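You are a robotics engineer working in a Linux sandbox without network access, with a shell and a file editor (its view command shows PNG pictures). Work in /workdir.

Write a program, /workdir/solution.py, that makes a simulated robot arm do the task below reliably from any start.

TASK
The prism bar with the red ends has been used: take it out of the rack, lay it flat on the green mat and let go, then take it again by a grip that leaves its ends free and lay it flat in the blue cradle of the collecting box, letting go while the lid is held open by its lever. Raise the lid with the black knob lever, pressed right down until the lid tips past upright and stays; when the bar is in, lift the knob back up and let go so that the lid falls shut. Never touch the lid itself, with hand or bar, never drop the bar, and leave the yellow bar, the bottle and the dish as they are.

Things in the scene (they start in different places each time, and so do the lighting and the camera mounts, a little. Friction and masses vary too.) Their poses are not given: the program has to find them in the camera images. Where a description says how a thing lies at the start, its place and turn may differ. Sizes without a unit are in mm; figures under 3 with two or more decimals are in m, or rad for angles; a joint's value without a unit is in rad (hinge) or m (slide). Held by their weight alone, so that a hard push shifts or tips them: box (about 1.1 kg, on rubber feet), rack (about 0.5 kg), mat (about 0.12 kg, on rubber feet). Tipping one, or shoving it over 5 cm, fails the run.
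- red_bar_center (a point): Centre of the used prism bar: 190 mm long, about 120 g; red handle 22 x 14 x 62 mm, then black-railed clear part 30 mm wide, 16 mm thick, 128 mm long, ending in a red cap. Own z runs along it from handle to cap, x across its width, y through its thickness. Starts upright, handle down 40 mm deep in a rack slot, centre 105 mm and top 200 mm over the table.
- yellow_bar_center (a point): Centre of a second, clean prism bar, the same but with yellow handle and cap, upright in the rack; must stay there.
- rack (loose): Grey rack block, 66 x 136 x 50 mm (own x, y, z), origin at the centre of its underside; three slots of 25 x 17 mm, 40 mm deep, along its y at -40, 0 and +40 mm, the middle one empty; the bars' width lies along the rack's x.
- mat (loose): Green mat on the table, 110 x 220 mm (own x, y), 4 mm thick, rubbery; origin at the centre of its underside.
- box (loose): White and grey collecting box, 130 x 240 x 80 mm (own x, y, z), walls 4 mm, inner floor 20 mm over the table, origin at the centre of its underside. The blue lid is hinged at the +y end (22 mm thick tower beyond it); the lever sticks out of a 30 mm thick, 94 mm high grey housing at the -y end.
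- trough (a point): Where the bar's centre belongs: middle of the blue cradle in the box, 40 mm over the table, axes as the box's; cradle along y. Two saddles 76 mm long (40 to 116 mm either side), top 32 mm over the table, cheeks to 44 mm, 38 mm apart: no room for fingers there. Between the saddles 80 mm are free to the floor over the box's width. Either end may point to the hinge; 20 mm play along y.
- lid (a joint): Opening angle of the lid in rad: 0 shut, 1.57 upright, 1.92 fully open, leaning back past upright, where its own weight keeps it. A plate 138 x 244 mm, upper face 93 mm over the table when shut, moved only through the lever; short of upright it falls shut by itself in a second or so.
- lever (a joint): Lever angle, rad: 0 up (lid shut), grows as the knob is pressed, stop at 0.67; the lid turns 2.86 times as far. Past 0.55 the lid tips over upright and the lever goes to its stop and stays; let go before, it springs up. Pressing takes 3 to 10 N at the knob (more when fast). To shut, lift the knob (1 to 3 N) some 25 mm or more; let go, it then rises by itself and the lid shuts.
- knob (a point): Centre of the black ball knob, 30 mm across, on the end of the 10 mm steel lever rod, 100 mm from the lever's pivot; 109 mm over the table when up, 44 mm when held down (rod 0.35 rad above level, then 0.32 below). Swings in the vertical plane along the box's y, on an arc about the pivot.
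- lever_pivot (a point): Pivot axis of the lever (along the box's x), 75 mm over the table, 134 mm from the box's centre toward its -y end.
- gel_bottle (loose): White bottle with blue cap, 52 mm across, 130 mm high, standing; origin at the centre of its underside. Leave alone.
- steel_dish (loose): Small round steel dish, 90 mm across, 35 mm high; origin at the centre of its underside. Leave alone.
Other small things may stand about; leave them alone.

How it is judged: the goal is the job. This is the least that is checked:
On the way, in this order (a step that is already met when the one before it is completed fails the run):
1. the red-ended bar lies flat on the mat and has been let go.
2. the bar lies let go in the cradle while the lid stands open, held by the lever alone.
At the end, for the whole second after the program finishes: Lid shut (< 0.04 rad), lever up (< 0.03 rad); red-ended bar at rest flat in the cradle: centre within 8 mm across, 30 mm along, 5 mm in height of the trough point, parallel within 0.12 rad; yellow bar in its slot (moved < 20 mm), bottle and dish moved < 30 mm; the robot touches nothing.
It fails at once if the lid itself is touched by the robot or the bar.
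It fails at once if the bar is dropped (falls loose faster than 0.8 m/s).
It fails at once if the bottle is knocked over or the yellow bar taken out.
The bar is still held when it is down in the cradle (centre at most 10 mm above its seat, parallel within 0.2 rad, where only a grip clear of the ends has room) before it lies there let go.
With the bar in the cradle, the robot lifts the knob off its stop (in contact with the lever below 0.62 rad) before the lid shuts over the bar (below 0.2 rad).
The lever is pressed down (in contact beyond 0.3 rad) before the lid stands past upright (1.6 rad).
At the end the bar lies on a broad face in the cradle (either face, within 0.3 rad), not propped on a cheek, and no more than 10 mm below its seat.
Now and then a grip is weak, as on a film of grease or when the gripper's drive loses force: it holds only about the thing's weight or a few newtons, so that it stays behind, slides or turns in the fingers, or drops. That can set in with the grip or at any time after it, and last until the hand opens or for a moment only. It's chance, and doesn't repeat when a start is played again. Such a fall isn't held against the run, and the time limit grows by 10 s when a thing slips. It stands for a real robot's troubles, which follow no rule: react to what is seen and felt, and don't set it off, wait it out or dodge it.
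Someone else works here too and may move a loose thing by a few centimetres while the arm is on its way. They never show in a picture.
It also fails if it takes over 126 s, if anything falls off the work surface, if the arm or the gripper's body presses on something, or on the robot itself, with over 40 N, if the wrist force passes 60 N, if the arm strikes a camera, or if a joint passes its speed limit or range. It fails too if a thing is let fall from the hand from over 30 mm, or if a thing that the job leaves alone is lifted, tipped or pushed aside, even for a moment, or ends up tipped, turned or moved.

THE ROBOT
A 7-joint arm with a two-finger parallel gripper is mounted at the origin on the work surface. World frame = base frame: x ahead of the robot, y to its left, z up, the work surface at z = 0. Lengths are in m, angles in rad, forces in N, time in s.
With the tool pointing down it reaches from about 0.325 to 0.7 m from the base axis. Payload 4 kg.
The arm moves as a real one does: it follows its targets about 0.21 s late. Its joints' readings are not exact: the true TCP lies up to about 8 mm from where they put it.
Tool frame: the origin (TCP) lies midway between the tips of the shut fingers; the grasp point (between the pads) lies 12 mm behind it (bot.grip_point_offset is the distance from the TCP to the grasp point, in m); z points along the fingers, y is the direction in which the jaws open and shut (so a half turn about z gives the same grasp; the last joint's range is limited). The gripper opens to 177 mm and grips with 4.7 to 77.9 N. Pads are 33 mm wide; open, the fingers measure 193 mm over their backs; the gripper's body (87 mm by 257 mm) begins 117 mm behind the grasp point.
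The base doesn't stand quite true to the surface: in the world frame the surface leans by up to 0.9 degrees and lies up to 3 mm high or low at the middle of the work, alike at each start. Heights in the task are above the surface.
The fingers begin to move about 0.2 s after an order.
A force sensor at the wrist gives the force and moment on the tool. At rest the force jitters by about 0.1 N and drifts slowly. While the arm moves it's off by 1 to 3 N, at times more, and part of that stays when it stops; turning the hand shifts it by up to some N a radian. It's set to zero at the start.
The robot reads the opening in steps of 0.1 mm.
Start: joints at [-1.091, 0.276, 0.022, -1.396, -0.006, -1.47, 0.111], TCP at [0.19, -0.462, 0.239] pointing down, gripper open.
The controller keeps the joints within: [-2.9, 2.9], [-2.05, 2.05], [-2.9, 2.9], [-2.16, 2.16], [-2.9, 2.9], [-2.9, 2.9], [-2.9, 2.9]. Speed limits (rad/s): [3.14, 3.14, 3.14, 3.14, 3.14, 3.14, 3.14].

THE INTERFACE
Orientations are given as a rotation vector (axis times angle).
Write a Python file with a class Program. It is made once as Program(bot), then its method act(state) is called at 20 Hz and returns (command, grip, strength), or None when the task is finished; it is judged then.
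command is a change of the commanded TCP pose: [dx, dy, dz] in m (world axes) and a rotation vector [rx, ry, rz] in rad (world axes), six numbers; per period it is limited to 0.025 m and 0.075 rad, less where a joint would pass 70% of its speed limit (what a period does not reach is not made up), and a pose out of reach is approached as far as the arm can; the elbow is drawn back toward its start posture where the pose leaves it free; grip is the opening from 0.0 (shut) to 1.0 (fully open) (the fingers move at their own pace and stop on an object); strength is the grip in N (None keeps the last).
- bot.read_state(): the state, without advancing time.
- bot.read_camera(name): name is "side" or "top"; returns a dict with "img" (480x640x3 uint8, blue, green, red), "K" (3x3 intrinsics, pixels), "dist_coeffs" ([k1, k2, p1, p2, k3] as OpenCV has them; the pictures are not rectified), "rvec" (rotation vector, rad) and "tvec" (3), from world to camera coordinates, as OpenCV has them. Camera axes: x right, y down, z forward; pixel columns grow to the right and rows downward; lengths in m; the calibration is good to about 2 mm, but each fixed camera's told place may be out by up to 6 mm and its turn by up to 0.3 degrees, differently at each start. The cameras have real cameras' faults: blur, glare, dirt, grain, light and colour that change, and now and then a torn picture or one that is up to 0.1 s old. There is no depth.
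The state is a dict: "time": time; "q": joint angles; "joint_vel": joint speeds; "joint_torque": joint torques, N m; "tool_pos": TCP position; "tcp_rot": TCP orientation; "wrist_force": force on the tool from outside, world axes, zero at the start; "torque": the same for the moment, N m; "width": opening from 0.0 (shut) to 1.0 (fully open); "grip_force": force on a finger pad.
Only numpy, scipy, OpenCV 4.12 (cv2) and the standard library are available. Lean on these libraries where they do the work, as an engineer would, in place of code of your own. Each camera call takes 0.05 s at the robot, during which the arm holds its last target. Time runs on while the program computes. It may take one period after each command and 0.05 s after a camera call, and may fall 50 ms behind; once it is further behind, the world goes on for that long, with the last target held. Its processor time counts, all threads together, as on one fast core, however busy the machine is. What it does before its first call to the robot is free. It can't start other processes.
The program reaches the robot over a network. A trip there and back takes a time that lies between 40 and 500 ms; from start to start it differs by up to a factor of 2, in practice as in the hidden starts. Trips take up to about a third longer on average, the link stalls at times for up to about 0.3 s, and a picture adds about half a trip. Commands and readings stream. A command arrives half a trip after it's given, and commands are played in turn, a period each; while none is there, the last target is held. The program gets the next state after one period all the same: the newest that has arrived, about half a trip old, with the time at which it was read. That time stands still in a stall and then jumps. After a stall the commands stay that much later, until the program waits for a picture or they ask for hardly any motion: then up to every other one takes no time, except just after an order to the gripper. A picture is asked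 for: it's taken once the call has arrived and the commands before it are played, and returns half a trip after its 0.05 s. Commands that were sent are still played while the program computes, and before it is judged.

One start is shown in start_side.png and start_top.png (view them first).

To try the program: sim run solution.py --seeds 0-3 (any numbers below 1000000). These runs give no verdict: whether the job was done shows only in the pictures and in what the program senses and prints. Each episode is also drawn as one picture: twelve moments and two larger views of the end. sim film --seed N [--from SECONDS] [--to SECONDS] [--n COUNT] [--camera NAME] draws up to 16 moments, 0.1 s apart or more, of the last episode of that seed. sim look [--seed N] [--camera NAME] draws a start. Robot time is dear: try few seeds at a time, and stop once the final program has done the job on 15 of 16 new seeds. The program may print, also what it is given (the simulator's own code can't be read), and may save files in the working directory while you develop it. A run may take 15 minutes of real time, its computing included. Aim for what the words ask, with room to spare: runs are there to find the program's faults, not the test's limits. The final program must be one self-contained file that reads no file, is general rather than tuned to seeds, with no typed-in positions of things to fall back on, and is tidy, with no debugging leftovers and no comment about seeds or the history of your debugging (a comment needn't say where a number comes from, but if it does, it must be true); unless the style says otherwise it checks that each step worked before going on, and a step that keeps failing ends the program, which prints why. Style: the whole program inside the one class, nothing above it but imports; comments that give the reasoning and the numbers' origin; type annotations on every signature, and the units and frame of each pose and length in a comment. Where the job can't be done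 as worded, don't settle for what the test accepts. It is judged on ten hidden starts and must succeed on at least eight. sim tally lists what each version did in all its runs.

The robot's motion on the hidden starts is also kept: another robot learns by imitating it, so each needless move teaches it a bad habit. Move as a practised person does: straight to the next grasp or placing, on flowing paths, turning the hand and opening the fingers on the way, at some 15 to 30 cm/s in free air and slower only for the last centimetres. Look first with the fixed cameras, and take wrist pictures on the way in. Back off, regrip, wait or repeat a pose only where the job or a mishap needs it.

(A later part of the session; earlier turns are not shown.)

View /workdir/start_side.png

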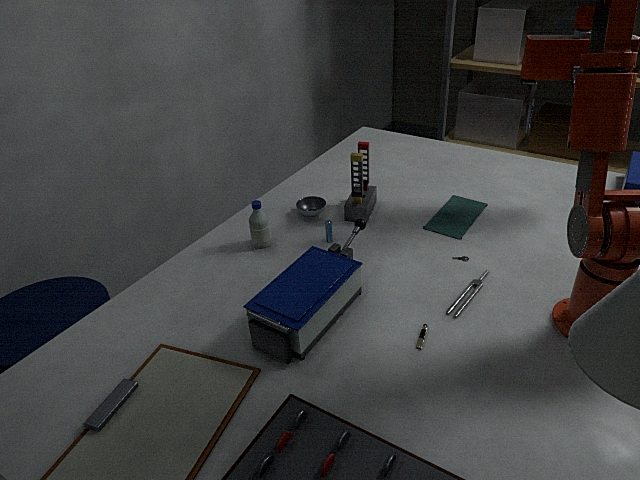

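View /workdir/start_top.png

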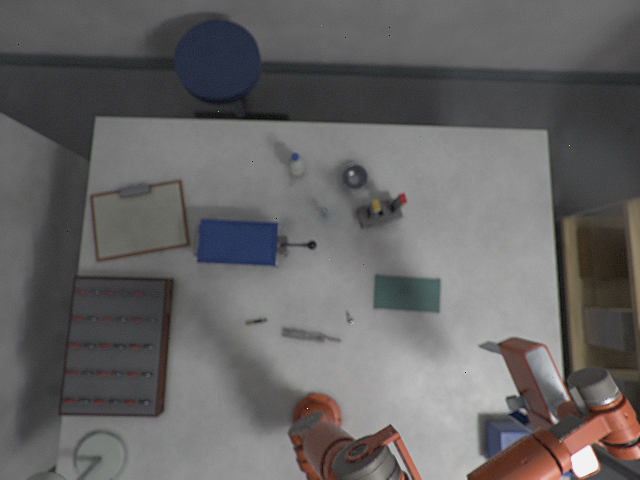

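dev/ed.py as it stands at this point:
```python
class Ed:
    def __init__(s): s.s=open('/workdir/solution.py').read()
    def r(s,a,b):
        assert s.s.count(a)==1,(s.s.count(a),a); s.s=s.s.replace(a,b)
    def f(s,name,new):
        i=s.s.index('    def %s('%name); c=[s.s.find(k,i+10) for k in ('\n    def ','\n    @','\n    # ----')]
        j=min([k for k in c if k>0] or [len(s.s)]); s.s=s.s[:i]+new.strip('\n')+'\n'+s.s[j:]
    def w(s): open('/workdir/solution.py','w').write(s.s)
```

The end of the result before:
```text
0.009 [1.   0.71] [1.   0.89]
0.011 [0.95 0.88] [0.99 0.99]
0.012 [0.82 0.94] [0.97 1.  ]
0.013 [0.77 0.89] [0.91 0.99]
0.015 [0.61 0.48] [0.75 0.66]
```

```bash
cd /workdir/dev && export OPENBLAS_NUM_THREADS=1; python3 - <<'E'
from ed import Ed
e=Ed()
e.r('''        if name == "bottle":
            return [("blue", self._cuboid([-0.007, -0.007, 0.12], [0.007, 0.007, 0.13]))]
''','''        if name == "bottle":  # its cap, 23 mm across in pictures
            angle, z = self._grid(np.arange(8) * np.pi / 4, [0.115, 0.13])
            return [("blue", np.c_[0.0115 * np.cos(angle), 0.0115 * np.sin(angle), z])]
''')
e.w()
E
time python3 dry.py 0 200
```

```text
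[16, 17, 20, 79, 25, 66, 3, 89, 55, 49, 25, 64, 62, 63] {'box': array([ 0.47,  0.2 , -0.06]), 'mat': array([ 0.38, -0.37, -0.02]), 'rack': array([ 0.63, -0.29,  5.86]), 'bottle': array([ 0.78,  0.04, -0.32])} [ 0.65 -0.25  0.1  -0.42  1.01  0.06] [ 0.38 -0.36  0.02 -0.02 -0.56  0.  ]
[64, 33, 33, 51, 25, 66, 3, 36, 30, 49, 25, 64, 62, 63] {'box': array([0.58, 0.18, 0.01]), 'mat': array([ 0.38, -0.38, -0.07]), 'rack': array([ 0.57, -0.35,  5.96]), 'bottle': array([ 0.8 ,  0.06, -0.08])} [ 0.59 -0.31  0.1  -0.32  1.07  0.06] [ 0.38 -0.38  0.02 -0.07 -0.5   0.  ]
[26, 26, 18, 28, 25, 66, 3, 91, 55, 49, 25, 64, 62, 63] {'box': array([ 0.59,  0.19, -0.12]), 'mat': array([ 0.4 , -0.34, -0.02]), 'rack': array([ 0.64, -0.23, -0.46]), 'bottle': array([ 0.75,  0.08, -0.08])} [ 0.65 -0.2   0.17 -0.46 -0.71  0.06] [ 0.4  -0.27  0.02 -0.02  0.86  0.  ]
[31, 30, 23, 31, 25, 47, 3, 105, 55, 49, 25, 30, 30, 42] {'box': array([0.56, 0.19, 0.13]), 'mat': array([ 0.38, -0.25,  0.03]), 'rack': array([ 0.65, -0.16,  2.97]), 'bottle': array([0.79, 0.1 , 0.1 ])} [ 0.64 -0.2   0.17 -0.17  0.59  0.06] [ 0.38 -0.32  0.02 -0.07 -0.98  0.  ]
[28, 28, 21, 31, 25, 66, 3, 84, 55, 49, 25, 64, 62, 63] {'box': array([ 0.5 ,  0.22, -0.25]), 'mat': array([ 0.36, -0.24,  0.05]), 'rack': array([ 0.63, -0.32,  3.22]), 'bottle': array([0.81, 0.13, 0.11])} [ 0.63 -0.35  0.17  0.08  0.65  0.06] [ 0.36 -0.31  0.02  0.05 -0.92  0.  ]
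[31, 30, 23, 29, 25, 66, 3, 131, 33, 49, 25, 57, 57, 60] {'box': array([0.63, 0.21, 0.17]), 'mat': array([ 0.4 , -0.31, -0.04]), 'rack': array([ 0.64, -0.24,  3.5 ]), 'bottle': array([0.77, 0.07, 0.14])} [ 0.65 -0.27  0.17  0.36  0.59  0.06] [ 0.38 -0.38  0.02 -0.24 -0.98  0.  ]
[63, 33, 33, 111, 25, 60, 3, 117, 32, 49, 25, 32, 32, 63] {'box': array([0.59, 0.29, 0.19]), 'mat': array([ 0.34, -0.33, -0.04]), 'rack': array([ 0.67, -0.27, -0.15]), 'bottle': array([0.75, 0.08, 0.06])} [ 0.67 -0.23  0.1  -0.15  1.07  0.06] [ 0.34 -0.32  0.02 -0.04 -0.5   0.  ]
[19, 19, 22, 34, 24, 60, 3, 123, 33, 49, 25, 33, 33, 63] {'box': array([0.6 , 0.28, 0.2 ]), 'mat': array([ 0.35, -0.33,  0.08]), 'rack': array([ 0.64, -0.29,  2.67]), 'bottle': array([ 0.77,  0.07, -0.1 ])} [ 0.62 -0.32  0.1  -0.47 -1.07  0.06] [ 0.34 -0.33  0.02 -0.12  0.5   0.  ]
[23, 24, 27, 101, 25, 66, 3, 105, 55, 49, 25, 64, 62, 63] {'box': array([0.53, 0.25, 0.02]), 'mat': array([ 0.34, -0.3 ,  0.04]), 'rack': array([ 0.62, -0.29,  5.85]), 'bottle': array([0.75, 0.08, 0.22])} [ 0.63 -0.25  0.1  -0.44  1.01  0.06] [ 0.34 -0.3   0.02  0.04 -0.56  0.  ]
[45, 29, 29, 85, 25, 66, 3, 98, 55, 49, 25, 64, 62, 63] {'box': array([ 0.64,  0.17, -0.1 ]), 'mat': array([ 0.36, -0.36, -0.08]), 'rack': array([ 0.51, -0.2 ,  5.85]), 'bottle': array([ 0.82,  0.12, -0.02])} [ 0.53 -0.16  0.14 -0.43  1.07  0.06] [ 0.36 -0.4   0.02 -0.08 -0.5   0.  ]
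[29, 30, 23, 45, 25, 66, 3, 70, 55, 49, 25, 64, 62, 63] {'box': array([ 0.55,  0.27, -0.14]), 'mat': array([ 0.38, -0.17,  0.09]), 'rack': array([ 0.64, -0.31,  3.11]), 'bottle': array([ 0.78,  0.05, -0.31])} [ 0.64 -0.34  0.17 -0.03  0.59  0.06] [ 0.39 -0.24  0.02  0.09 -0.98  0.  ]
[34, 30, 30, 54, 25, 55, 3, 103, 55, 39, 25, 42, 54, 44] {'box': array([ 0.63,  0.14, -0.04]), 'mat': array([ 0.39, -0.38,  0.04]), 'rack': array([ 0.52, -0.19,  5.83]), 'bottle': array([0.78, 0.1 , 0.12])} [ 0.53 -0.15  0.13 -0.46  1.07  0.06] [ 0.39 -0.4   0.02  0.04 -0.5   0.  ]
[28, 28, 21, 32, 25, 66, 3, 80, 55, 49, 25, 64, 62, 63] {'box': array([ 0.61,  0.18, -0.09]), 'mat': array([ 0.36, -0.29, -0.13]), 'rack': array([ 0.58, -0.31,  2.92]), 'bottle': array([0.79, 0.11, 0.35])} [ 0.57 -0.34  0.17 -0.22  0.65  0.06] [ 0.35 -0.36  0.02 -0.13 -0.92  0.  ]
[17, 18, 15, 41, 25, 42, 3, 114, 55, 49, 25, 31, 31, 43] {'box': array([ 0.64,  0.07, -0.1 ]), 'mat': array([ 0.37, -0.37,  0.03]), 'rack': array([ 0.63, -0.29,  2.7 ]), 'bottle': array([ 0.83,  0.04, -0.21])} [ 0.61 -0.33  0.1  -0.44 -1.01  0.06] [ 0.37 -0.38  0.02  0.03  0.56  0.  ]
[31, 30, 23, 49, 25, 66, 3, 73, 55, 49, 25, 64, 62, 63] {'box': array([ 0.5 ,  0.24, -0.07]), 'mat': array([ 0.4 , -0.23, -0.11]), 'rack': array([ 0.63, -0.23,  3.56]), 'bottle': array([ 0.8 ,  0.03, -0.02])} [ 0.65 -0.26  0.17  0.41  0.59  0.06] [ 0.39 -0.3   0.02 -0.11 -0.98  0.  ]
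[26, 28, 21, 47, 25, 66, 3, 107, 55, 44, 25, 64, 62, 63] {'box': array([ 0.65,  0.18, -0.06]), 'mat': array([ 0.4 , -0.4 ,  0.02]), 'rack': array([ 0.63, -0.3 ,  2.69]), 'bottle': array([0.78, 0.11, 0.  ])} [ 0.62 -0.33  0.17 -0.46  0.65  0.06] [ 0.4  -0.33  0.02  3.06 -0.92  0.  ]
[44, 24, 24, 75, 24, 66, 3, 71, 55, 49, 25, 64, 62, 63] {'box': array([ 0.59,  0.12, -0.17]), 'mat': array([ 0.41, -0.31, -0.2 ]), 'rack': array([ 0.63, -0.32,  6.16]), 'bottle': array([ 0.79,  0.03, -0.24])} [ 0.63 -0.28  0.1  -0.12  1.07  0.06] [ 0.41 -0.31  0.02 -0.2  -0.5   0.  ]
[74, 33, 33, 36, 24, 66, 3, 94, 55, 49, 25, 64, 62, 63] {'box': array([ 0.53,  0.25, -0.29]), 'mat': array([ 0.44, -0.22, -0.02]), 'rack': array([ 0.62, -0.33,  6.1 ]), 'bottle': array([0.84, 0.11, 0.18])} [ 0.63 -0.29  0.1  -0.19  1.07  0.06] [ 0.44 -0.22  0.02 -0.02 -0.5   0.  ]
[31, 30, 23, 31, 24, 66, 3, 78, 55, 49, 25, 64, 62, 63] {'box': array([ 0.49,  0.26, -0.19]), 'mat': array([ 0.36, -0.29,  0.04]), 'rack': array([ 0.57, -0.33,  2.83]), 'bottle': array([0.76, 0.06, 0.06])} [ 0.56 -0.36  0.17 -0.31  0.59  0.06] [ 0.35 -0.36  0.02 -0.16 -0.98  0.  ]
[68, 27, 27, 64, 24, 66, 3, 28, 28, 49, 25, 64, 62, 63] {'box': array([ 0.47,  0.09, -0.23]), 'mat': array([ 0.41, -0.38, -0.01]), 'rack': array([ 0.54, -0.3 , -0.13]), 'bottle': array([0.78, 0.09, 0.06])} [ 0.55 -0.26  0.11 -0.13  1.07  0.06] [ 0.41 -0.38  0.02 -0.01 -0.5   0.  ]
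[28, 28, 21, 25, 25, 66, 3, 75, 55, 49, 25, 64, 62, 63] {'box': array([0.53, 0.21, 0.06]), 'mat': array([ 0.4 , -0.16,  0.1 ]), 'rack': array([ 0.53, -0.31,  3.02]), 'bottle': array([ 0.78,  0.03, -0.03])} [ 0.53 -0.34  0.17 -0.12  0.65  0.06] [ 0.4  -0.23  0.02  0.   -0.92  0.  ]
[35, 33, 33, 88, 25, 66, 3, 96, 54, 49, 25, 64, 62, 63] {'box': array([ 0.48,  0.25, -0.11]), 'mat': array([ 0.37, -0.38, -0.01]), 'rack': array([ 0.53, -0.21,  5.8 ]), 'bottle': array([0.76, 0.08, 0.01])} [ 0.55 -0.17  0.1  -0.49  1.07  0.06] [ 0.37 -0.37  0.02 -0.01 -0.5   0.  ]
FAIL there is no clear way for the hand 2 {'box': array([ 0.51,  0.27, -0.15]), 'mat': array([ 0.5 , -0.23, -0.09]), 'rack': array([ 0.61, -0.35,  2.82]), 'bottle': array([ 0.79,  0.05, -0.15])} [ 0.5957 -0.3819  0.1745 -0.3168  0.6508  0.    ]
[31, 30, 20, 31, 25, 66, 3, 93, 55, 49, 25, 56, 56, 63] {'box': array([ 0.51,  0.13, -0.11]), 'mat': array([ 0.45, -0.3 ,  0.07]), 'rack': array([ 0.67, -0.25,  3.61]), 'bottle': array([0.83, 0.1 , 0.19])} [ 0.69 -0.28  0.17  0.47  0.59  0.06] [ 0.43 -0.36  0.02 -0.23 -0.98  0.  ]
[31, 31, 33, 89, 24, 66, 3, 101, 55, 49, 25, 64, 62, 63] {'box': array([ 0.63,  0.17, -0.08]), 'mat': array([ 0.4 , -0.22, -0.09]), 'rack': array([ 0.62, -0.32,  6.2 ]), 'bottle': array([ 0.75,  0.06, -0.21])} [ 0.62 -0.28  0.11 -0.08  1.07  0.06] [ 0.4  -0.22  0.02 -0.09 -0.5   0.  ]
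[40, 28, 28, 63, 25, 66, 3, 136, 55, 49, 25, 64, 62, 63] {'box': array([ 0.58,  0.15, -0.19]), 'mat': array([ 0.38, -0.37, -0.03]), 'rack': array([ 0.65, -0.25,  0.57]), 'bottle': array([0.77, 0.07, 0.05])} [ 0.63 -0.21  0.14  0.57  1.07  0.06] [ 0.38 -0.41  0.02 -0.03 -0.5   0.  ]
[24, 24, 15, 28, 25, 66, 3, 136, 55, 49, 25, 64, 62, 63] {'box': array([ 0.5 ,  0.25, -0.16]), 'mat': array([ 0.42, -0.35,  0.07]), 'rack': array([ 0.67, -0.25,  3.62]), 'bottle': array([0.83, 0.1 , 0.25])} [ 0.69 -0.28  0.18  0.48  0.77  0.06] [ 0.4  -0.41  0.02 -0.23 -0.8   0.  ]
[38, 33, 21, 49, 25, 66, 3, 90, 55, 49, 25, 64, 62, 63] {'box': array([ 0.47,  0.28, -0.13]), 'mat': array([ 0.45, -0.21, -0.14]), 'rack': array([ 0.65, -0.17,  2.94]), 'bottle': array([0.75, 0.05, 0.28])} [ 0.64 -0.21  0.09 -0.2  -0.71  0.06] [ 0.45 -0.22  0.02 -0.14  0.86  0.  ]
[38, 33, 33, 102, 25, 66, 3, 102, 55, 49, 25, 64, 62, 63] {'box': array([ 0.58,  0.25, -0.15]), 'mat': array([ 0.41, -0.26, -0.02]), 'rack': array([ 0.66, -0.27, -0.23]), 'bottle': array([ 0.78,  0.09, -0.04])} [ 0.67 -0.23  0.1  -0.23  1.07  0.06] [ 0.41 -0.26  0.02 -0.02 -0.5   0.  ]
[74, 33, 33, 79, 25, 66, 3, 54, 51, 49, 25, 64, 62, 63] {'box': array([ 0.52,  0.26, -0.07]), 'mat': array([ 0.39, -0.39, -0.06]), 'rack': array([ 0.59, -0.33,  6.07]), 'bottle': array([0.8 , 0.11, 0.32])} [ 0.6  -0.29  0.1  -0.21  1.07  0.06] [ 0.39 -0.38  0.02 -0.06 -0.5   0.  ]
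[29, 30, 23, 32, 25, 49, 3, 136, 55, 49, 25, 49, 49, 49] {'box': array([ 0.49,  0.09, -0.18]), 'mat': array([ 0.37, -0.37, -0.1 ]), 'rack': array([ 0.64, -0.21, -3.02]), 'bottle': array([ 0.81,  0.03, -0.3 ])} [ 0.65 -0.24  0.17  0.13  0.59  0.06] [ 0.35 -0.43  0.02 -0.4  -0.98  0.  ]
FAIL there is no clear way for the hand 2 {'box': array([ 0.49,  0.27, -0.22]), 'mat': array([ 0.51, -0.21, -0.15]), 'rack': array([ 0.66, -0.23, -0.48]), 'bottle': array([0.78, 0.05, 0.12])} [ 0.6757 -0.2037  0.175  -0.4754 -0.7108  0.    ]
[74, 33, 33, 29, 25, 66, 3, 41, 41, 49, 25, 64, 62, 63] {'box': array([0.47, 0.21, 0.09]), 'mat': array([ 0.41, -0.35, -0.02]), 'rack': array([ 0.56, -0.37,  6.01]), 'bottle': array([0.79, 0.08, 0.05])} [ 0.57 -0.33  0.1  -0.27  1.07  0.06] [ 0.37 -0.34  0.02 -0.02 -0.5   0.  ]
[63, 32, 32, 103, 25, 66, 3, 105, 55, 49, 25, 64, 62, 63] {'box': array([0.52, 0.22, 0.02]), 'mat': array([ 0.42, -0.33, -0.14]), 'rack': array([ 0.61, -0.18, -0.03]), 'bottle': array([0.8 , 0.12, 0.3 ])} [ 0.61 -0.14  0.12 -0.03  1.07  0.06] [ 0.41 -0.35  0.02 -0.14 -0.5   0.  ]
[28, 28, 21, 29, 25, 66, 3, 84, 55, 49, 25, 64, 62, 63] {'box': array([ 0.61,  0.19, -0.  ]), 'mat': array([ 0.37, -0.37, -0.05]), 'rack': array([ 0.55, -0.33,  2.8 ]), 'bottle': array([0.83, 0.15, 0.21])} [ 0.54 -0.36  0.17 -0.34  0.65  0.06] [ 0.35 -0.43  0.02 -0.35 -0.92  0.  ]
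[28, 28, 21, 26, 25, 66, 3, 83, 55, 49, 25, 64, 62, 63] {'box': array([ 0.49,  0.26, -0.14]), 'mat': array([ 0.4 , -0.17,  0.01]), 'rack': array([ 0.55, -0.36,  2.86]), 'bottle': array([ 0.75,  0.08, -0.15])} [ 0.54 -0.39  0.17 -0.28  0.65  0.06] [ 0.39 -0.24  0.02 -0.09 -0.92  0.  ]
[24, 24, 30, 82, 25, 50, 3, 66, 54, 44, 25, 37, 48, 39] {'box': array([ 0.58,  0.15, -0.17]), 'mat': array([ 0.4 , -0.23, -0.03]), 'rack': array([ 0.61, -0.2 ,  0.08]), 'bottle': array([ 0.74,  0.1 , -0.  ])} [ 0.61 -0.15  0.12  0.08  1.07  0.06] [ 0.4  -0.25  0.02 -0.03 -0.5   0.  ]
[27, 28, 21, 27, 25, 66, 3, 93, 55, 49, 25, 64, 62, 63] {'box': array([0.59, 0.29, 0.18]), 'mat': array([ 0.39, -0.31, -0.07]), 'rack': array([ 0.63, -0.34,  3.03]), 'bottle': array([0.83, 0.09, 0.18])} [ 0.62 -0.37  0.17 -0.12  0.65  0.06] [ 0.38 -0.38  0.02 -0.17 -0.92  0.  ]
[29, 30, 23, 37, 25, 66, 3, 55, 38, 49, 25, 64, 62, 63] {'box': array([0.49, 0.22, 0.06]), 'mat': array([ 0.46, -0.29,  0.07]), 'rack': array([ 0.64, -0.28,  3.21]), 'bottle': array([0.79, 0.1 , 0.27])} [ 0.65 -0.31  0.17  0.07  0.59  0.06] [ 0.44 -0.35  0.02 -0.23 -0.98  0.  ]
[37, 33, 33, 115, 24, 66, 3, 87, 55, 49, 25, 64, 62, 63] {'box': array([0.52, 0.19, 0.11]), 'mat': array([ 0.37, -0.23, -0.01]), 'rack': array([ 0.67, -0.26, -0.2 ]), 'bottle': array([0.73, 0.08, 0.  ])} [ 0.68 -0.22  0.1  -0.2   1.07  0.06] [ 0.37 -0.23  0.02 -0.01 -0.5   0.  ]
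[37, 28, 28, 32, 25, 66, 3, 82, 47, 49, 25, 64, 62, 63] {'box': array([ 0.64,  0.18, -0.12]), 'mat': array([ 0.39, -0.34,  0.11]), 'rack': array([ 0.53, -0.17,  0.53]), 'bottle': array([ 0.8 ,  0.06, -0.03])} [ 0.5  -0.13  0.1   0.53  0.77  0.06] [ 0.38 -0.33  0.02  0.11 -0.8   0.  ]
[27, 27, 28, 103, 25, 66, 3, 136, 55, 49, 25, 64, 62, 63] {'box': array([ 0.57,  0.18, -0.23]), 'mat': array([ 0.4 , -0.31,  0.  ]), 'rack': array([ 0.67, -0.24,  0.56]), 'bottle': array([0.77, 0.1 , 0.15])} [ 0.65 -0.21  0.11  0.56  1.07  0.06] [ 0.4  -0.31  0.02  0.   -0.5   0.  ]
[31, 30, 23, 37, 24, 66, 3, 116, 55, 49, 25, 64, 62, 63] {'box': array([ 0.48,  0.28, -0.22]), 'mat': array([ 0.43, -0.35, -0.08]), 'rack': array([ 0.59, -0.23, -2.75]), 'bottle': array([ 0.76,  0.01, -0.14])} [ 0.6  -0.25  0.17  0.4   0.59  0.06] [ 0.41 -0.41  0.02 -0.38 -0.98  0.  ]
[74, 33, 33, 47, 24, 66, 3, 89, 55, 49, 25, 64, 62, 63] {'box': array([ 0.5 ,  0.22, -0.22]), 'mat': array([ 0.48, -0.19, -0.09]), 'rack': array([ 0.65, -0.32,  0.08]), 'bottle': array([ 0.75,  0.08, -0.07])} [ 0.64 -0.27  0.1   0.08  1.07  0.06] [ 0.48 -0.18  0.02 -0.09 -0.5   0.  ]
[30, 30, 23, 49, 24, 66, 3, 58, 29, 49, 25, 64, 62, 63] {'box': array([ 0.53,  0.27, -0.14]), 'mat': array([ 0.44, -0.36,  0.04]), 'rack': array([ 0.59, -0.3 ,  3.04]), 'bottle': array([ 0.75,  0.08, -0.22])} [ 0.58 -0.34  0.17 -0.1   0.59  0.06] [ 0.44 -0.29  0.02  3.18 -0.98  0.  ]
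[31, 30, 23, 33, 25, 30, 3, 100, 55, 49, 25, 30, 30, 30] {'box': array([ 0.48,  0.1 , -0.27]), 'mat': array([ 0.4 , -0.28, -0.08]), 'rack': array([ 0.59, -0.22, -2.88]), 'bottle': array([ 0.75,  0.06, -0.07])} [ 0.6  -0.25  0.17  0.26  0.59  0.06] [ 0.38 -0.35  0.02 -0.18 -0.98  0.  ]
[42, 33, 33, 85, 25, 66, 3, 50, 40, 49, 25, 64, 62, 63] {'box': array([0.58, 0.17, 0.07]), 'mat': array([ 0.38, -0.38, -0.09]), 'rack': array([ 0.59, -0.31,  6.  ]), 'bottle': array([0.79, 0.1 , 0.17])} [ 0.6  -0.27  0.1  -0.29  1.07  0.06] [ 0.38 -0.37  0.02 -0.09 -0.5   0.  ]
[74, 33, 33, 44, 25, 66, 3, 48, 48, 49, 25, 64, 62, 63] {'box': array([ 0.47,  0.28, -0.24]), 'mat': array([ 0.45, -0.23, -0.03]), 'rack': array([ 0.62, -0.24,  0.41]), 'bottle': array([ 0.83,  0.03, -0.13])} [ 0.6  -0.2   0.1   0.41  1.07  0.06] [ 0.45 -0.22  0.02 -0.03 -0.5   0.  ]
[62, 33, 33, 40, 24, 66, 3, 105, 52, 49, 25, 64, 62, 63] {'box': array([ 0.49,  0.26, -0.07]), 'mat': array([ 0.38, -0.32,  0.  ]), 'rack': array([ 0.5 , -0.15,  3.08]), 'bottle': array([0.83, 0.1 , 0.23])} [ 0.5  -0.19  0.1  -0.06 -1.07  0.06] [ 0.38 -0.33  0.02  0.    0.5   0.  ]
[24, 24, 24, 52, 24, 66, 3, 54, 36, 49, 25, 64, 62, 63] {'box': array([0.62, 0.16, 0.17]), 'mat': array([ 0.39, -0.28, -0.16]), 'rack': array([ 0.58, -0.31,  6.16]), 'bottle': array([ 0.77,  0.11, -0.02])} [ 0.59 -0.27  0.1  -0.12  1.07  0.06] [ 0.39 -0.27  0.02 -0.16 -0.5   0.  ]
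[54, 33, 33, 47, 25, 66, 3, 48, 48, 49, 25, 64, 62, 63] {'box': array([ 0.52,  0.26, -0.23]), 'mat': array([ 0.45, -0.2 , -0.17]), 'rack': array([ 0.63, -0.23,  2.67]), 'bottle': array([0.77, 0.07, 0.34])} [ 0.61 -0.27  0.1  -0.47 -1.07  0.06] [ 0.45 -0.21  0.02 -0.17  0.5   0.  ]
[39, 27, 27, 35, 24, 66, 3, 24, 24, 49, 25, 64, 62, 63] {'box': array([ 0.52,  0.25, -0.02]), 'mat': array([ 0.47, -0.2 , -0.14]), 'rack': array([ 0.61, -0.18, -0.03]), 'bottle': array([0.74, 0.06, 0.02])} [ 0.61 -0.14  0.1  -0.03  1.07  0.06] [ 0.47 -0.2   0.02 -0.24 -0.5   0.  ]
[28, 28, 21, 23, 25, 66, 3, 31, 30, 49, 25, 64, 62, 63] {'box': array([ 0.57,  0.17, -0.02]), 'mat': array([ 0.45, -0.3 ,  0.12]), 'rack': array([ 0.59, -0.31,  2.96]), 'bottle': array([0.76, 0.05, 0.26])} [ 0.58 -0.34  0.17 -0.18  0.65  0.06] [ 0.44 -0.37  0.02 -0.18 -0.92  0.  ]
[74, 33, 33, 115, 25, 66, 3, 79, 55, 49, 25, 64, 62, 63] {'box': array([ 0.54,  0.19, -0.25]), 'mat': array([ 0.35, -0.24, -0.07]), 'rack': array([ 0.62, -0.33,  0.1 ]), 'bottle': array([0.82, 0.1 , 0.26])} [ 0.62 -0.28  0.1   0.1   1.07  0.06] [ 0.35 -0.24  0.02 -0.07 -0.5   0.  ]
< truncated lines 55-149 >
...: array([ 0.61, -0.19, -3.1 ]), 'bottle': array([0.85, 0.11, 0.26])} [ 0.62 -0.22  0.17  0.04  0.59  0.06] [ 0.35 -0.36  0.02 -0.14 -0.98  0.  ]
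[41, 33, 33, 114, 25, 66, 3, 114, 55, 49, 25, 64, 62, 63] {'box': array([ 0.51,  0.24, -0.06]), 'mat': array([ 0.39, -0.32, -0.09]), 'rack': array([ 0.64, -0.21,  0.09]), 'bottle': array([ 0.79,  0.08, -0.05])} [ 0.63 -0.16  0.1   0.09  1.07  0.06] [ 0.39 -0.31  0.02 -0.09 -0.5   0.  ]
[31, 30, 23, 47, 25, 66, 3, 81, 55, 49, 25, 64, 62, 63] {'box': array([ 0.48,  0.24, -0.07]), 'mat': array([ 0.36, -0.23, -0.1 ]), 'rack': array([ 0.63, -0.25,  3.43]), 'bottle': array([ 0.75,  0.09, -0.04])} [ 0.64 -0.28  0.17  0.29  0.59  0.06] [ 0.36 -0.3   0.02 -0.1  -0.98  0.  ]
[28, 28, 21, 30, 24, 66, 3, 124, 55, 49, 25, 64, 62, 63] {'box': array([ 0.53,  0.27, -0.12]), 'mat': array([ 0.34, -0.33,  0.06]), 'rack': array([ 0.67, -0.23,  3.65]), 'bottle': array([ 0.73,  0.1 , -0.12])} [ 0.68 -0.26  0.17  0.5   0.65  0.06] [ 0.32 -0.4   0.02 -0.24 -0.92  0.  ]
[26, 26, 18, 26, 24, 66, 3, 120, 55, 49, 25, 64, 62, 63] {'box': array([ 0.54,  0.26, -0.23]), 'mat': array([ 0.39, -0.34,  0.1 ]), 'rack': array([ 0.59, -0.21, -2.82]), 'bottle': array([ 0.81,  0.12, -0.03])} [ 0.6  -0.24  0.17  0.32  0.71  0.06] [ 0.38 -0.4   0.02 -0.2  -0.86  0.  ]
[24, 24, 15, 18, 25, 66, 3, 29, 29, 49, 25, 64, 62, 63] {'box': array([ 0.63,  0.19, -0.13]), 'mat': array([ 0.42, -0.36,  0.07]), 'rack': array([ 0.56, -0.36,  2.79]), 'bottle': array([0.82, 0.14, 0.17])} [ 0.55 -0.39  0.18 -0.35  0.77  0.06] [ 0.41 -0.42  0.02 -0.23 -0.8   0.  ]
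[31, 30, 23, 29, 25, 39, 3, 100, 35, 49, 25, 22, 22, 39] {'box': array([0.62, 0.15, 0.07]), 'mat': array([ 0.32, -0.32, -0.03]), 'rack': array([ 0.59, -0.21, -2.84]), 'bottle': array([0.76, 0.05, 0.01])} [ 0.6  -0.24  0.17  0.3   0.59  0.06] [ 0.31 -0.39  0.02 -0.23 -0.98  0.  ]
[57, 33, 33, 60, 25, 66, 3, 61, 55, 49, 25, 64, 62, 63] {'box': array([0.52, 0.2 , 0.08]), 'mat': array([ 0.34, -0.3 , -0.04]), 'rack': array([ 0.55, -0.31, -0.28]), 'bottle': array([ 0.83,  0.12, -0.03])} [ 0.56 -0.27  0.1  -0.28  1.07  0.06] [ 0.34 -0.3   0.02 -0.04 -0.5   0.  ]
[21, 22, 19, 37, 25, 66, 3, 71, 49, 49, 25, 64, 62, 63] {'box': array([ 0.56,  0.16, -0.27]), 'mat': array([ 0.45, -0.35, -0.06]), 'rack': array([ 0.62, -0.3 ,  2.68]), 'bottle': array([ 0.76,  0.09, -0.05])} [ 0.6  -0.34  0.1  -0.46 -1.01  0.06] [ 0.45 -0.36  0.02 -0.06  0.56  0.  ]
[25, 25, 29, 112, 25, 66, 3, 75, 55, 49, 25, 56, 56, 63] {'box': array([ 0.59,  0.26, -0.06]), 'mat': array([ 0.39, -0.16, -0.03]), 'rack': array([ 0.64, -0.22,  0.12]), 'bottle': array([ 0.75,  0.06, -0.05])} [ 0.64 -0.18  0.1   0.12  1.07  0.06] [ 0.39 -0.15  0.02 -0.03 -0.5   0.  ]
[30, 30, 23, 35, 25, 66, 3, 58, 31, 49, 25, 64, 62, 63] {'box': array([ 0.57,  0.26, -0.17]), 'mat': array([ 0.38, -0.36, -0.09]), 'rack': array([ 0.55, -0.37,  2.83]), 'bottle': array([0.75, 0.05, 0.24])} [ 0.54 -0.4   0.17 -0.31  0.59  0.06] [ 0.36 -0.42  0.02 -0.39 -0.98  0.  ]
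[35, 33, 33, 103, 25, 60, 3, 94, 55, 49, 25, 33, 33, 62] {'box': array([0.6 , 0.28, 0.21]), 'mat': array([ 0.4 , -0.32,  0.  ]), 'rack': array([ 0.63, -0.22,  0.12]), 'bottle': array([ 0.77,  0.08, -0.07])} [ 0.63 -0.18  0.1   0.12  1.07  0.06] [ 0.4  -0.31  0.02  0.   -0.5   0.  ]
[23, 24, 26, 100, 25, 66, 3, 75, 55, 49, 25, 64, 62, 63] {'box': array([ 0.5 ,  0.22, -0.18]), 'mat': array([ 0.4 , -0.31, -0.06]), 'rack': array([ 0.64, -0.25, -0.37]), 'bottle': array([0.75, 0.06, 0.31])} [ 0.65 -0.21  0.1  -0.37  1.01  0.06] [ 0.4  -0.31  0.02 -0.06 -0.56  0.  ]
[28, 28, 21, 27, 25, 66, 3, 135, 55, 49, 25, 64, 62, 63] {'box': array([ 0.5 ,  0.2 , -0.26]), 'mat': array([ 0.39, -0.33,  0.08]), 'rack': array([ 0.65, -0.22, -2.98]), 'bottle': array([0.84, 0.08, 0.13])} [ 0.65 -0.25  0.17  0.16  0.65  0.06] [ 0.37 -0.39  0.02 -0.22 -0.92  0.  ]
[31, 30, 23, 32, 24, 66, 3, 73, 55, 49, 25, 64, 62, 63] {'box': array([ 0.58,  0.16, -0.15]), 'mat': array([ 0.38, -0.38, -0.12]), 'rack': array([ 0.54, -0.31,  2.96]), 'bottle': array([0.77, 0.05, 0.09])} [ 0.54 -0.34  0.17 -0.18  0.59  0.06] [ 0.35 -0.44  0.02 -0.42 -0.98  0.  ]
[35, 24, 24, 51, 24, 66, 3, 28, 28, 49, 25, 64, 62, 63] {'box': array([ 0.48,  0.21, -0.03]), 'mat': array([ 0.37, -0.25, -0.09]), 'rack': array([ 0.52, -0.2 ,  5.8 ]), 'bottle': array([ 0.77,  0.01, -0.14])} [ 0.54 -0.16  0.1  -0.48  1.07  0.06] [ 0.38 -0.25  0.02 -0.09 -0.5   0.  ]
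[41, 32, 32, 28, 24, 66, 3, 34, 33, 22, 22, 64, 62, 63] {'box': array([ 0.64,  0.09, -0.12]), 'mat': array([ 0.41, -0.31, -0.13]), 'rack': array([ 0.54, -0.3 , -0.03]), 'bottle': array([0.82, 0.13, 0.09])} [ 0.54 -0.26  0.12 -0.03  1.07  0.06] [ 0.4  -0.32  0.02 -0.13 -0.5   0.  ]
[28, 28, 21, 33, 25, 47, 3, 117, 55, 49, 25, 47, 47, 49] {'box': array([ 0.47,  0.11, -0.25]), 'mat': array([ 0.39, -0.3 , -0.08]), 'rack': array([ 0.61, -0.22, -2.73]), 'bottle': array([0.81, 0.15, 0.18])} [ 0.62 -0.25  0.17  0.41  0.65  0.06] [ 0.38 -0.37  0.02 -0.18 -0.92  0.  ]
[24, 24, 15, 24, 24, 66, 3, 108, 55, 49, 25, 64, 62, 63] {'box': array([ 0.49,  0.28, -0.15]), 'mat': array([ 0.4 , -0.32,  0.19]), 'rack': array([ 0.54, -0.18, -2.57]), 'bottle': array([ 0.73,  0.08, -0.  ])} [ 0.56 -0.21  0.18  0.57  0.77  0.06] [ 0.39 -0.39  0.02 -0.11 -0.8   0.  ]
[51, 28, 28, 107, 24, 66, 3, 95, 55, 49, 25, 64, 62, 63] {'box': array([ 0.48,  0.08, -0.2 ]), 'mat': array([ 0.4 , -0.32, -0.1 ]), 'rack': array([ 0.62, -0.23,  0.39]), 'bottle': array([ 0.77,  0.07, -0.07])} [ 0.61 -0.19  0.11  0.39  1.07  0.06] [ 0.4  -0.33  0.02 -0.1  -0.5   0.  ]
[31, 30, 23, 37, 25, 66, 3, 114, 55, 49, 25, 64, 62, 63] {'box': array([ 0.64,  0.17, -0.07]), 'mat': array([ 0.41, -0.34, -0.06]), 'rack': array([ 0.59, -0.23, -2.84]), 'bottle': array([ 0.79,  0.05, -0.36])} [ 0.6  -0.26  0.17  0.3   0.59  0.06] [ 0.39 -0.41  0.02 -0.36 -0.98  0.  ]
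[41, 33, 33, 64, 25, 66, 3, 64, 55, 49, 25, 64, 62, 63] {'box': array([ 0.47,  0.27, -0.23]), 'mat': array([ 0.47, -0.24, -0.08]), 'rack': array([ 0.65, -0.24,  0.56]), 'bottle': array([ 0.8 ,  0.06, -0.34])} [ 0.63 -0.21  0.1   0.56  1.07  0.06] [ 0.47 -0.24  0.02 -0.08 -0.5   0.  ]
[31, 30, 23, 27, 25, 66, 3, 73, 55, 49, 25, 64, 62, 63] {'box': array([ 0.48,  0.26, -0.14]), 'mat': array([ 0.44, -0.23, -0.03]), 'rack': array([ 0.67, -0.24,  3.59]), 'bottle': array([0.82, 0.09, 0.28])} [ 0.69 -0.27  0.17  0.45  0.59  0.06] [ 0.43 -0.3   0.02 -0.03 -0.98  0.  ]
[74, 33, 33, 36, 25, 66, 3, 25, 25, 49, 25, 64, 62, 63] {'box': array([ 0.53,  0.23, -0.06]), 'mat': array([ 0.44, -0.36,  0.03]), 'rack': array([ 0.6 , -0.32,  6.06]), 'bottle': array([ 0.79,  0.05, -0.03])} [ 0.61 -0.28  0.1  -0.23  1.07  0.06] [ 0.44 -0.36  0.02 -0.07 -0.5   0.  ]
[28, 28, 30, 103, 25, 63, 3, 121, 32, 49, 25, 33, 33, 63] {'box': array([0.59, 0.28, 0.17]), 'mat': array([ 0.37, -0.29,  0.12]), 'rack': array([ 0.64, -0.21,  0.13]), 'bottle': array([ 0.78,  0.06, -0.23])} [ 0.63 -0.17  0.11  0.13  1.07  0.06] [ 0.37 -0.29  0.02  0.12 -0.5   0.  ]
[45, 33, 33, 38, 25, 62, 3, 117, 55, 49, 25, 45, 45, 58] {'box': array([0.49, 0.23, 0.01]), 'mat': array([ 0.33, -0.34,  0.09]), 'rack': array([ 0.55, -0.15,  3.06]), 'bottle': array([0.79, 0.1 , 0.02])} [ 0.55 -0.19  0.1  -0.08 -1.07  0.06] [ 0.33 -0.34  0.02 -0.21  0.5   0.  ]
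[28, 28, 21, 30, 25, 66, 3, 39, 30, 49, 25, 64, 62, 63] {'box': array([ 0.51,  0.25, -0.08]), 'mat': array([ 0.41, -0.34,  0.01]), 'rack': array([ 0.53, -0.31,  3.03]), 'bottle': array([0.77, 0.11, 0.12])} [ 0.52 -0.34  0.17 -0.11  0.65  0.06] [ 0.39 -0.41  0.02 -0.29 -0.92  0.  ]
[74, 33, 33, 108, 25, 66, 3, 76, 55, 49, 25, 64, 62, 63] {'box': array([0.49, 0.23, 0.01]), 'mat': array([ 0.39, -0.16, -0.04]), 'rack': array([ 0.63, -0.32,  6.15]), 'bottle': array([ 0.73,  0.1 , -0.02])} [ 0.63 -0.28  0.1  -0.14  1.07  0.06] [ 0.39 -0.16  0.02 -0.04 -0.5   0.  ]
[73, 33, 33, 38, 25, 66, 3, 114, 55, 49, 25, 60, 60, 63] {'box': array([ 0.57,  0.24, -0.06]), 'mat': array([ 0.34, -0.32,  0.11]), 'rack': array([ 0.5 , -0.15,  3.01]), 'bottle': array([ 0.83,  0.12, -0.03])} [ 0.5  -0.19  0.1  -0.14 -1.07  0.06] [ 0.34 -0.33  0.02 -0.19  0.5   0.  ]
[15, 26, 33, 69, 25, 66, 3, 135, 55, 49, 25, 64, 62, 63] {'box': array([ 0.52,  0.21, -0.12]), 'mat': array([ 0.41, -0.38,  0.05]), 'rack': array([ 0.64, -0.14,  6.04]), 'bottle': array([ 0.81,  0.07, -0.06])} [ 0.66 -0.1   0.1  -0.24  1.07  0.06] [ 0.41 -0.37  0.02  0.05 -0.5   0.  ]
[28, 28, 21, 29, 25, 66, 3, 114, 55, 49, 25, 64, 62, 63] {'box': array([ 0.5 ,  0.25, -0.1 ]), 'mat': array([ 0.35, -0.3 , -0.15]), 'rack': array([ 0.66, -0.25,  3.71]), 'bottle': array([ 0.82,  0.04, -0.09])} [ 0.68 -0.27  0.17  0.57  0.65  0.06] [ 0.34 -0.37  0.02 -0.15 -0.92  0.  ]
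[26, 26, 18, 24, 25, 66, 3, 135, 55, 49, 25, 62, 62, 63] {'box': array([ 0.56,  0.15, -0.23]), 'mat': array([ 0.38, -0.37, -0.  ]), 'rack': array([ 0.65, -0.26,  2.97]), 'bottle': array([ 0.77,  0.13, -0.03])} [ 0.64 -0.29  0.17 -0.17  0.71  0.06] [ 0.36 -0.44  0.02 -0.3  -0.86  0.  ]
[74, 33, 33, 41, 25, 66, 3, 42, 42, 49, 25, 64, 62, 63] {'box': array([ 0.5 ,  0.25, -0.19]), 'mat': array([ 0.42, -0.32, -0.18]), 'rack': array([ 0.6 , -0.35,  5.98]), 'bottle': array([ 0.78,  0.04, -0.23])} [ 0.62 -0.31  0.1  -0.3   1.07  0.06] [ 0.42 -0.31  0.02 -0.18 -0.5   0.  ]
[15, 16, 17, 81, 24, 66, 3, 136, 55, 49, 25, 64, 62, 63] {'box': array([ 0.52,  0.27, -0.19]), 'mat': array([ 0.37, -0.4 , -0.08]), 'rack': array([ 0.66, -0.25,  2.74]), 'bottle': array([0.77, 0.05, 0.06])} [ 0.64 -0.29  0.1  -0.4  -1.07  0.06] [ 0.37 -0.4   0.02 -0.08  0.5   0.  ]
[28, 28, 21, 33, 25, 66, 3, 135, 55, 49, 25, 64, 62, 63] {'box': array([0.52, 0.21, 0.  ]), 'mat': array([ 0.37, -0.37, -0.06]), 'rack': array([ 0.65, -0.21, -2.99]), 'bottle': array([0.82, 0.13, 0.14])} [ 0.65 -0.24  0.17  0.15  0.65  0.06] [ 0.34 -0.43  0.02 -0.36 -0.92  0.  ]
[26, 24, 24, 37, 25, 66, 3, 28, 28, 49, 25, 64, 62, 63] {'box': array([0.61, 0.16, 0.02]), 'mat': array([ 0.4 , -0.34,  0.01]), 'rack': array([ 0.58, -0.31,  6.01]), 'bottle': array([ 0.75,  0.01, -0.11])} [ 0.59 -0.27  0.1  -0.28  1.01  0.06] [ 0.4  -0.33  0.02  0.01 -0.56  0.  ]
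[34, 33, 33, 30, 24, 66, 3, 58, 55, 49, 25, 64, 62, 63] {'box': array([ 0.55,  0.21, -0.23]), 'mat': array([ 0.36, -0.23, -0.06]), 'rack': array([ 0.52, -0.3 ,  0.01]), 'bottle': array([ 0.8 ,  0.05, -0.09])} [ 0.52 -0.26  0.1   0.01  1.07  0.06] [ 0.36 -0.23  0.02 -0.16 -0.5   0.  ]
[25, 25, 25, 59, 25, 66, 3, 29, 29, 49, 25, 64, 62, 63] {'box': array([ 0.61,  0.15, -0.  ]), 'mat': array([ 0.39, -0.38, -0.02]), 'rack': array([ 0.52, -0.32, -0.25]), 'bottle': array([ 0.79,  0.08, -0.04])} [ 0.53 -0.27  0.1  -0.25  1.01  0.06] [ 0.39 -0.38  0.02 -0.02 -0.56  0.  ]
[55, 33, 33, 115, 25, 66, 3, 86, 55, 49, 25, 64, 62, 63] {'box': array([ 0.48,  0.28, -0.11]), 'mat': array([ 0.36, -0.25, -0.05]), 'rack': array([ 0.63, -0.2 ,  0.1 ]), 'bottle': array([ 0.75,  0.09, -0.03])} [ 0.62 -0.16  0.1   0.1   1.07  0.06] [ 0.36 -0.25  0.02 -0.05 -0.5   0.  ]
[31, 30, 23, 32, 25, 37, 3, 123, 33, 49, 25, 44, 44, 58] {'box': array([0.58, 0.18, 0.12]), 'mat': array([ 0.4 , -0.34, -0.02]), 'rack': array([ 0.53, -0.18, -2.57]), 'bottle': array([0.76, 0.1 , 0.13])} [ 0.54 -0.2   0.17  0.58  0.59  0.06] [ 0.38 -0.4   0.02 -0.32 -0.98  0.  ]
[33, 32, 32, 35, 25, 66, 3, 26, 26, 22, 22, 64, 62, 63] {'box': array([0.63, 0.13, 0.2 ]), 'mat': array([ 0.45, -0.36,  0.06]), 'rack': array([ 0.59, -0.33,  6.06]), 'bottle': array([ 0.79,  0.03, -0.23])} [ 0.6  -0.29  0.12 -0.22  1.07  0.06] [ 0.45 -0.37  0.02 -0.04 -0.5   0.  ]
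[36, 33, 33, 115, 25, 66, 3, 115, 55, 49, 25, 64, 62, 63] {'box': array([ 0.59,  0.1 , -0.28]), 'mat': array([ 0.37, -0.29, -0.11]), 'rack': array([ 0.67, -0.25, -0.16]), 'bottle': array([ 0.76,  0.05, -0.12])} [ 0.68 -0.21  0.1  -0.16  1.07  0.06] [ 0.37 -0.28  0.02 -0.11 -0.5   0.  ]
[31, 33, 31, 50, 24, 66, 3, 49, 46, 49, 25, 60, 60, 63] {'box': array([ 0.47,  0.28, -0.26]), 'mat': array([ 0.44, -0.31,  0.11]), 'rack': array([ 0.61, -0.3 ,  2.63]), 'bottle': array([ 0.81,  0.04, -0.15])} [ 0.59 -0.34  0.1  -0.51 -1.07  0.06] [ 0.44 -0.31  0.02  0.11  0.5   0.  ]
[30, 30, 23, 32, 25, 66, 3, 24, 24, 49, 25, 64, 62, 63] {'box': array([ 0.63,  0.15, -0.03]), 'mat': array([ 0.47, -0.22, -0.1 ]), 'rack': array([ 0.6 , -0.33,  2.94]), 'bottle': array([ 0.78,  0.02, -0.29])} [ 0.59 -0.37  0.17 -0.21  0.59  0.06] [ 0.47 -0.29  0.02 -0.1  -0.98  0.  ]
[20, 20, 9, 20, 25, 66, 3, 136, 55, 49, 25, 64, 62, 63] {'box': array([ 0.49,  0.26, -0.13]), 'mat': array([ 0.4 , -0.38,  0.07]), 'rack': array([ 0.54, -0.16, -2.8 ]), 'bottle': array([ 0.76,  0.03, -0.08])} [ 0.55 -0.2   0.18  0.34  0.89  0.06] [ 0.38 -0.45  0.02 -0.23 -0.68  0.  ]
[68, 33, 33, 98, 25, 66, 3, 107, 55, 49, 25, 64, 62, 63] {'box': array([ 0.58,  0.24, -0.08]), 'mat': array([ 0.34, -0.31,  0.11]), 'rack': array([ 0.6 , -0.32,  6.19]), 'bottle': array([ 0.79,  0.02, -0.24])} [ 0.6  -0.27  0.1  -0.09  1.07  0.06] [ 0.34 -0.3   0.02  0.11 -0.5   0.  ]
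[74, 33, 33, 111, 25, 66, 3, 107, 55, 49, 25, 64, 62, 63] {'box': array([ 0.53,  0.26, -0.2 ]), 'mat': array([ 0.34, -0.3 ,  0.05]), 'rack': array([ 0.62, -0.31, -0.01]), 'bottle': array([ 0.75,  0.09, -0.06])} [ 0.62 -0.27  0.1  -0.01  1.07  0.06] [ 0.34 -0.3   0.02  0.05 -0.5   0.  ]
[28, 28, 21, 25, 25, 66, 3, 97, 55, 49, 25, 64, 62, 63] {'box': array([ 0.5 ,  0.2 , -0.16]), 'mat': array([ 0.37, -0.25,  0.04]), 'rack': array([ 0.65, -0.22, -3.  ]), 'bottle': array([0.8 , 0.09, 0.16])} [ 0.65 -0.25  0.17  0.15  0.65  0.06] [ 0.38 -0.32  0.02  0.04 -0.92  0.  ]
[31, 30, 23, 29, 25, 66, 3, 117, 55, 49, 25, 64, 62, 63] {'box': array([ 0.59,  0.18, -0.05]), 'mat': array([ 0.34, -0.32,  0.06]), 'rack': array([ 0.67, -0.25,  3.66]), 'bottle': array([0.84, 0.09, 0.12])} [ 0.68 -0.27  0.17  0.51  0.59  0.06] [ 0.33 -0.39  0.02 -0.24 -0.98  0.  ]
[31, 30, 23, 46, 25, 66, 3, 32, 32, 49, 25, 58, 58, 63] {'box': array([ 0.58,  0.18, -0.04]), 'mat': array([ 0.42, -0.22, -0.09]), 'rack': array([ 0.59, -0.21, -2.8 ]), 'bottle': array([ 0.73,  0.09, -0.05])} [ 0.61 -0.24  0.17  0.34  0.59  0.06] [ 0.41 -0.29  0.02 -0.09 -0.98  0.  ]
[31, 30, 23, 28, 25, 66, 3, 116, 55, 49, 25, 54, 54, 63] {'box': array([0.56, 0.18, 0.08]), 'mat': array([ 0.34, -0.32,  0.05]), 'rack': array([ 0.62, -0.22,  3.42]), 'bottle': array([ 0.75,  0.01, -0.17])} [ 0.63 -0.26  0.17  0.28  0.59  0.06] [ 0.32 -0.39  0.02 -0.25 -0.98  0.  ]
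[16, 17, 20, 110, 25, 66, 3, 96, 55, 49, 25, 64, 62, 63] {'box': array([ 0.53,  0.27, -0.24]), 'mat': array([ 0.33, -0.3 , -0.06]), 'rack': array([ 0.62, -0.31,  5.84]), 'bottle': array([0.75, 0.07, 0.38])} [ 0.64 -0.27  0.1  -0.44  1.01  0.06] [ 0.33 -0.3   0.02 -0.06 -0.56  0.  ]
room pct [-4.  3.  3.  3.] time [24.   26.6  29.25] len [2.7755 3.3884 4.0495] flips 0.02030456852791878 high 0.4467005076142132

real	1m5.824s
user	1m5.537s
sys	0m0.272s
```

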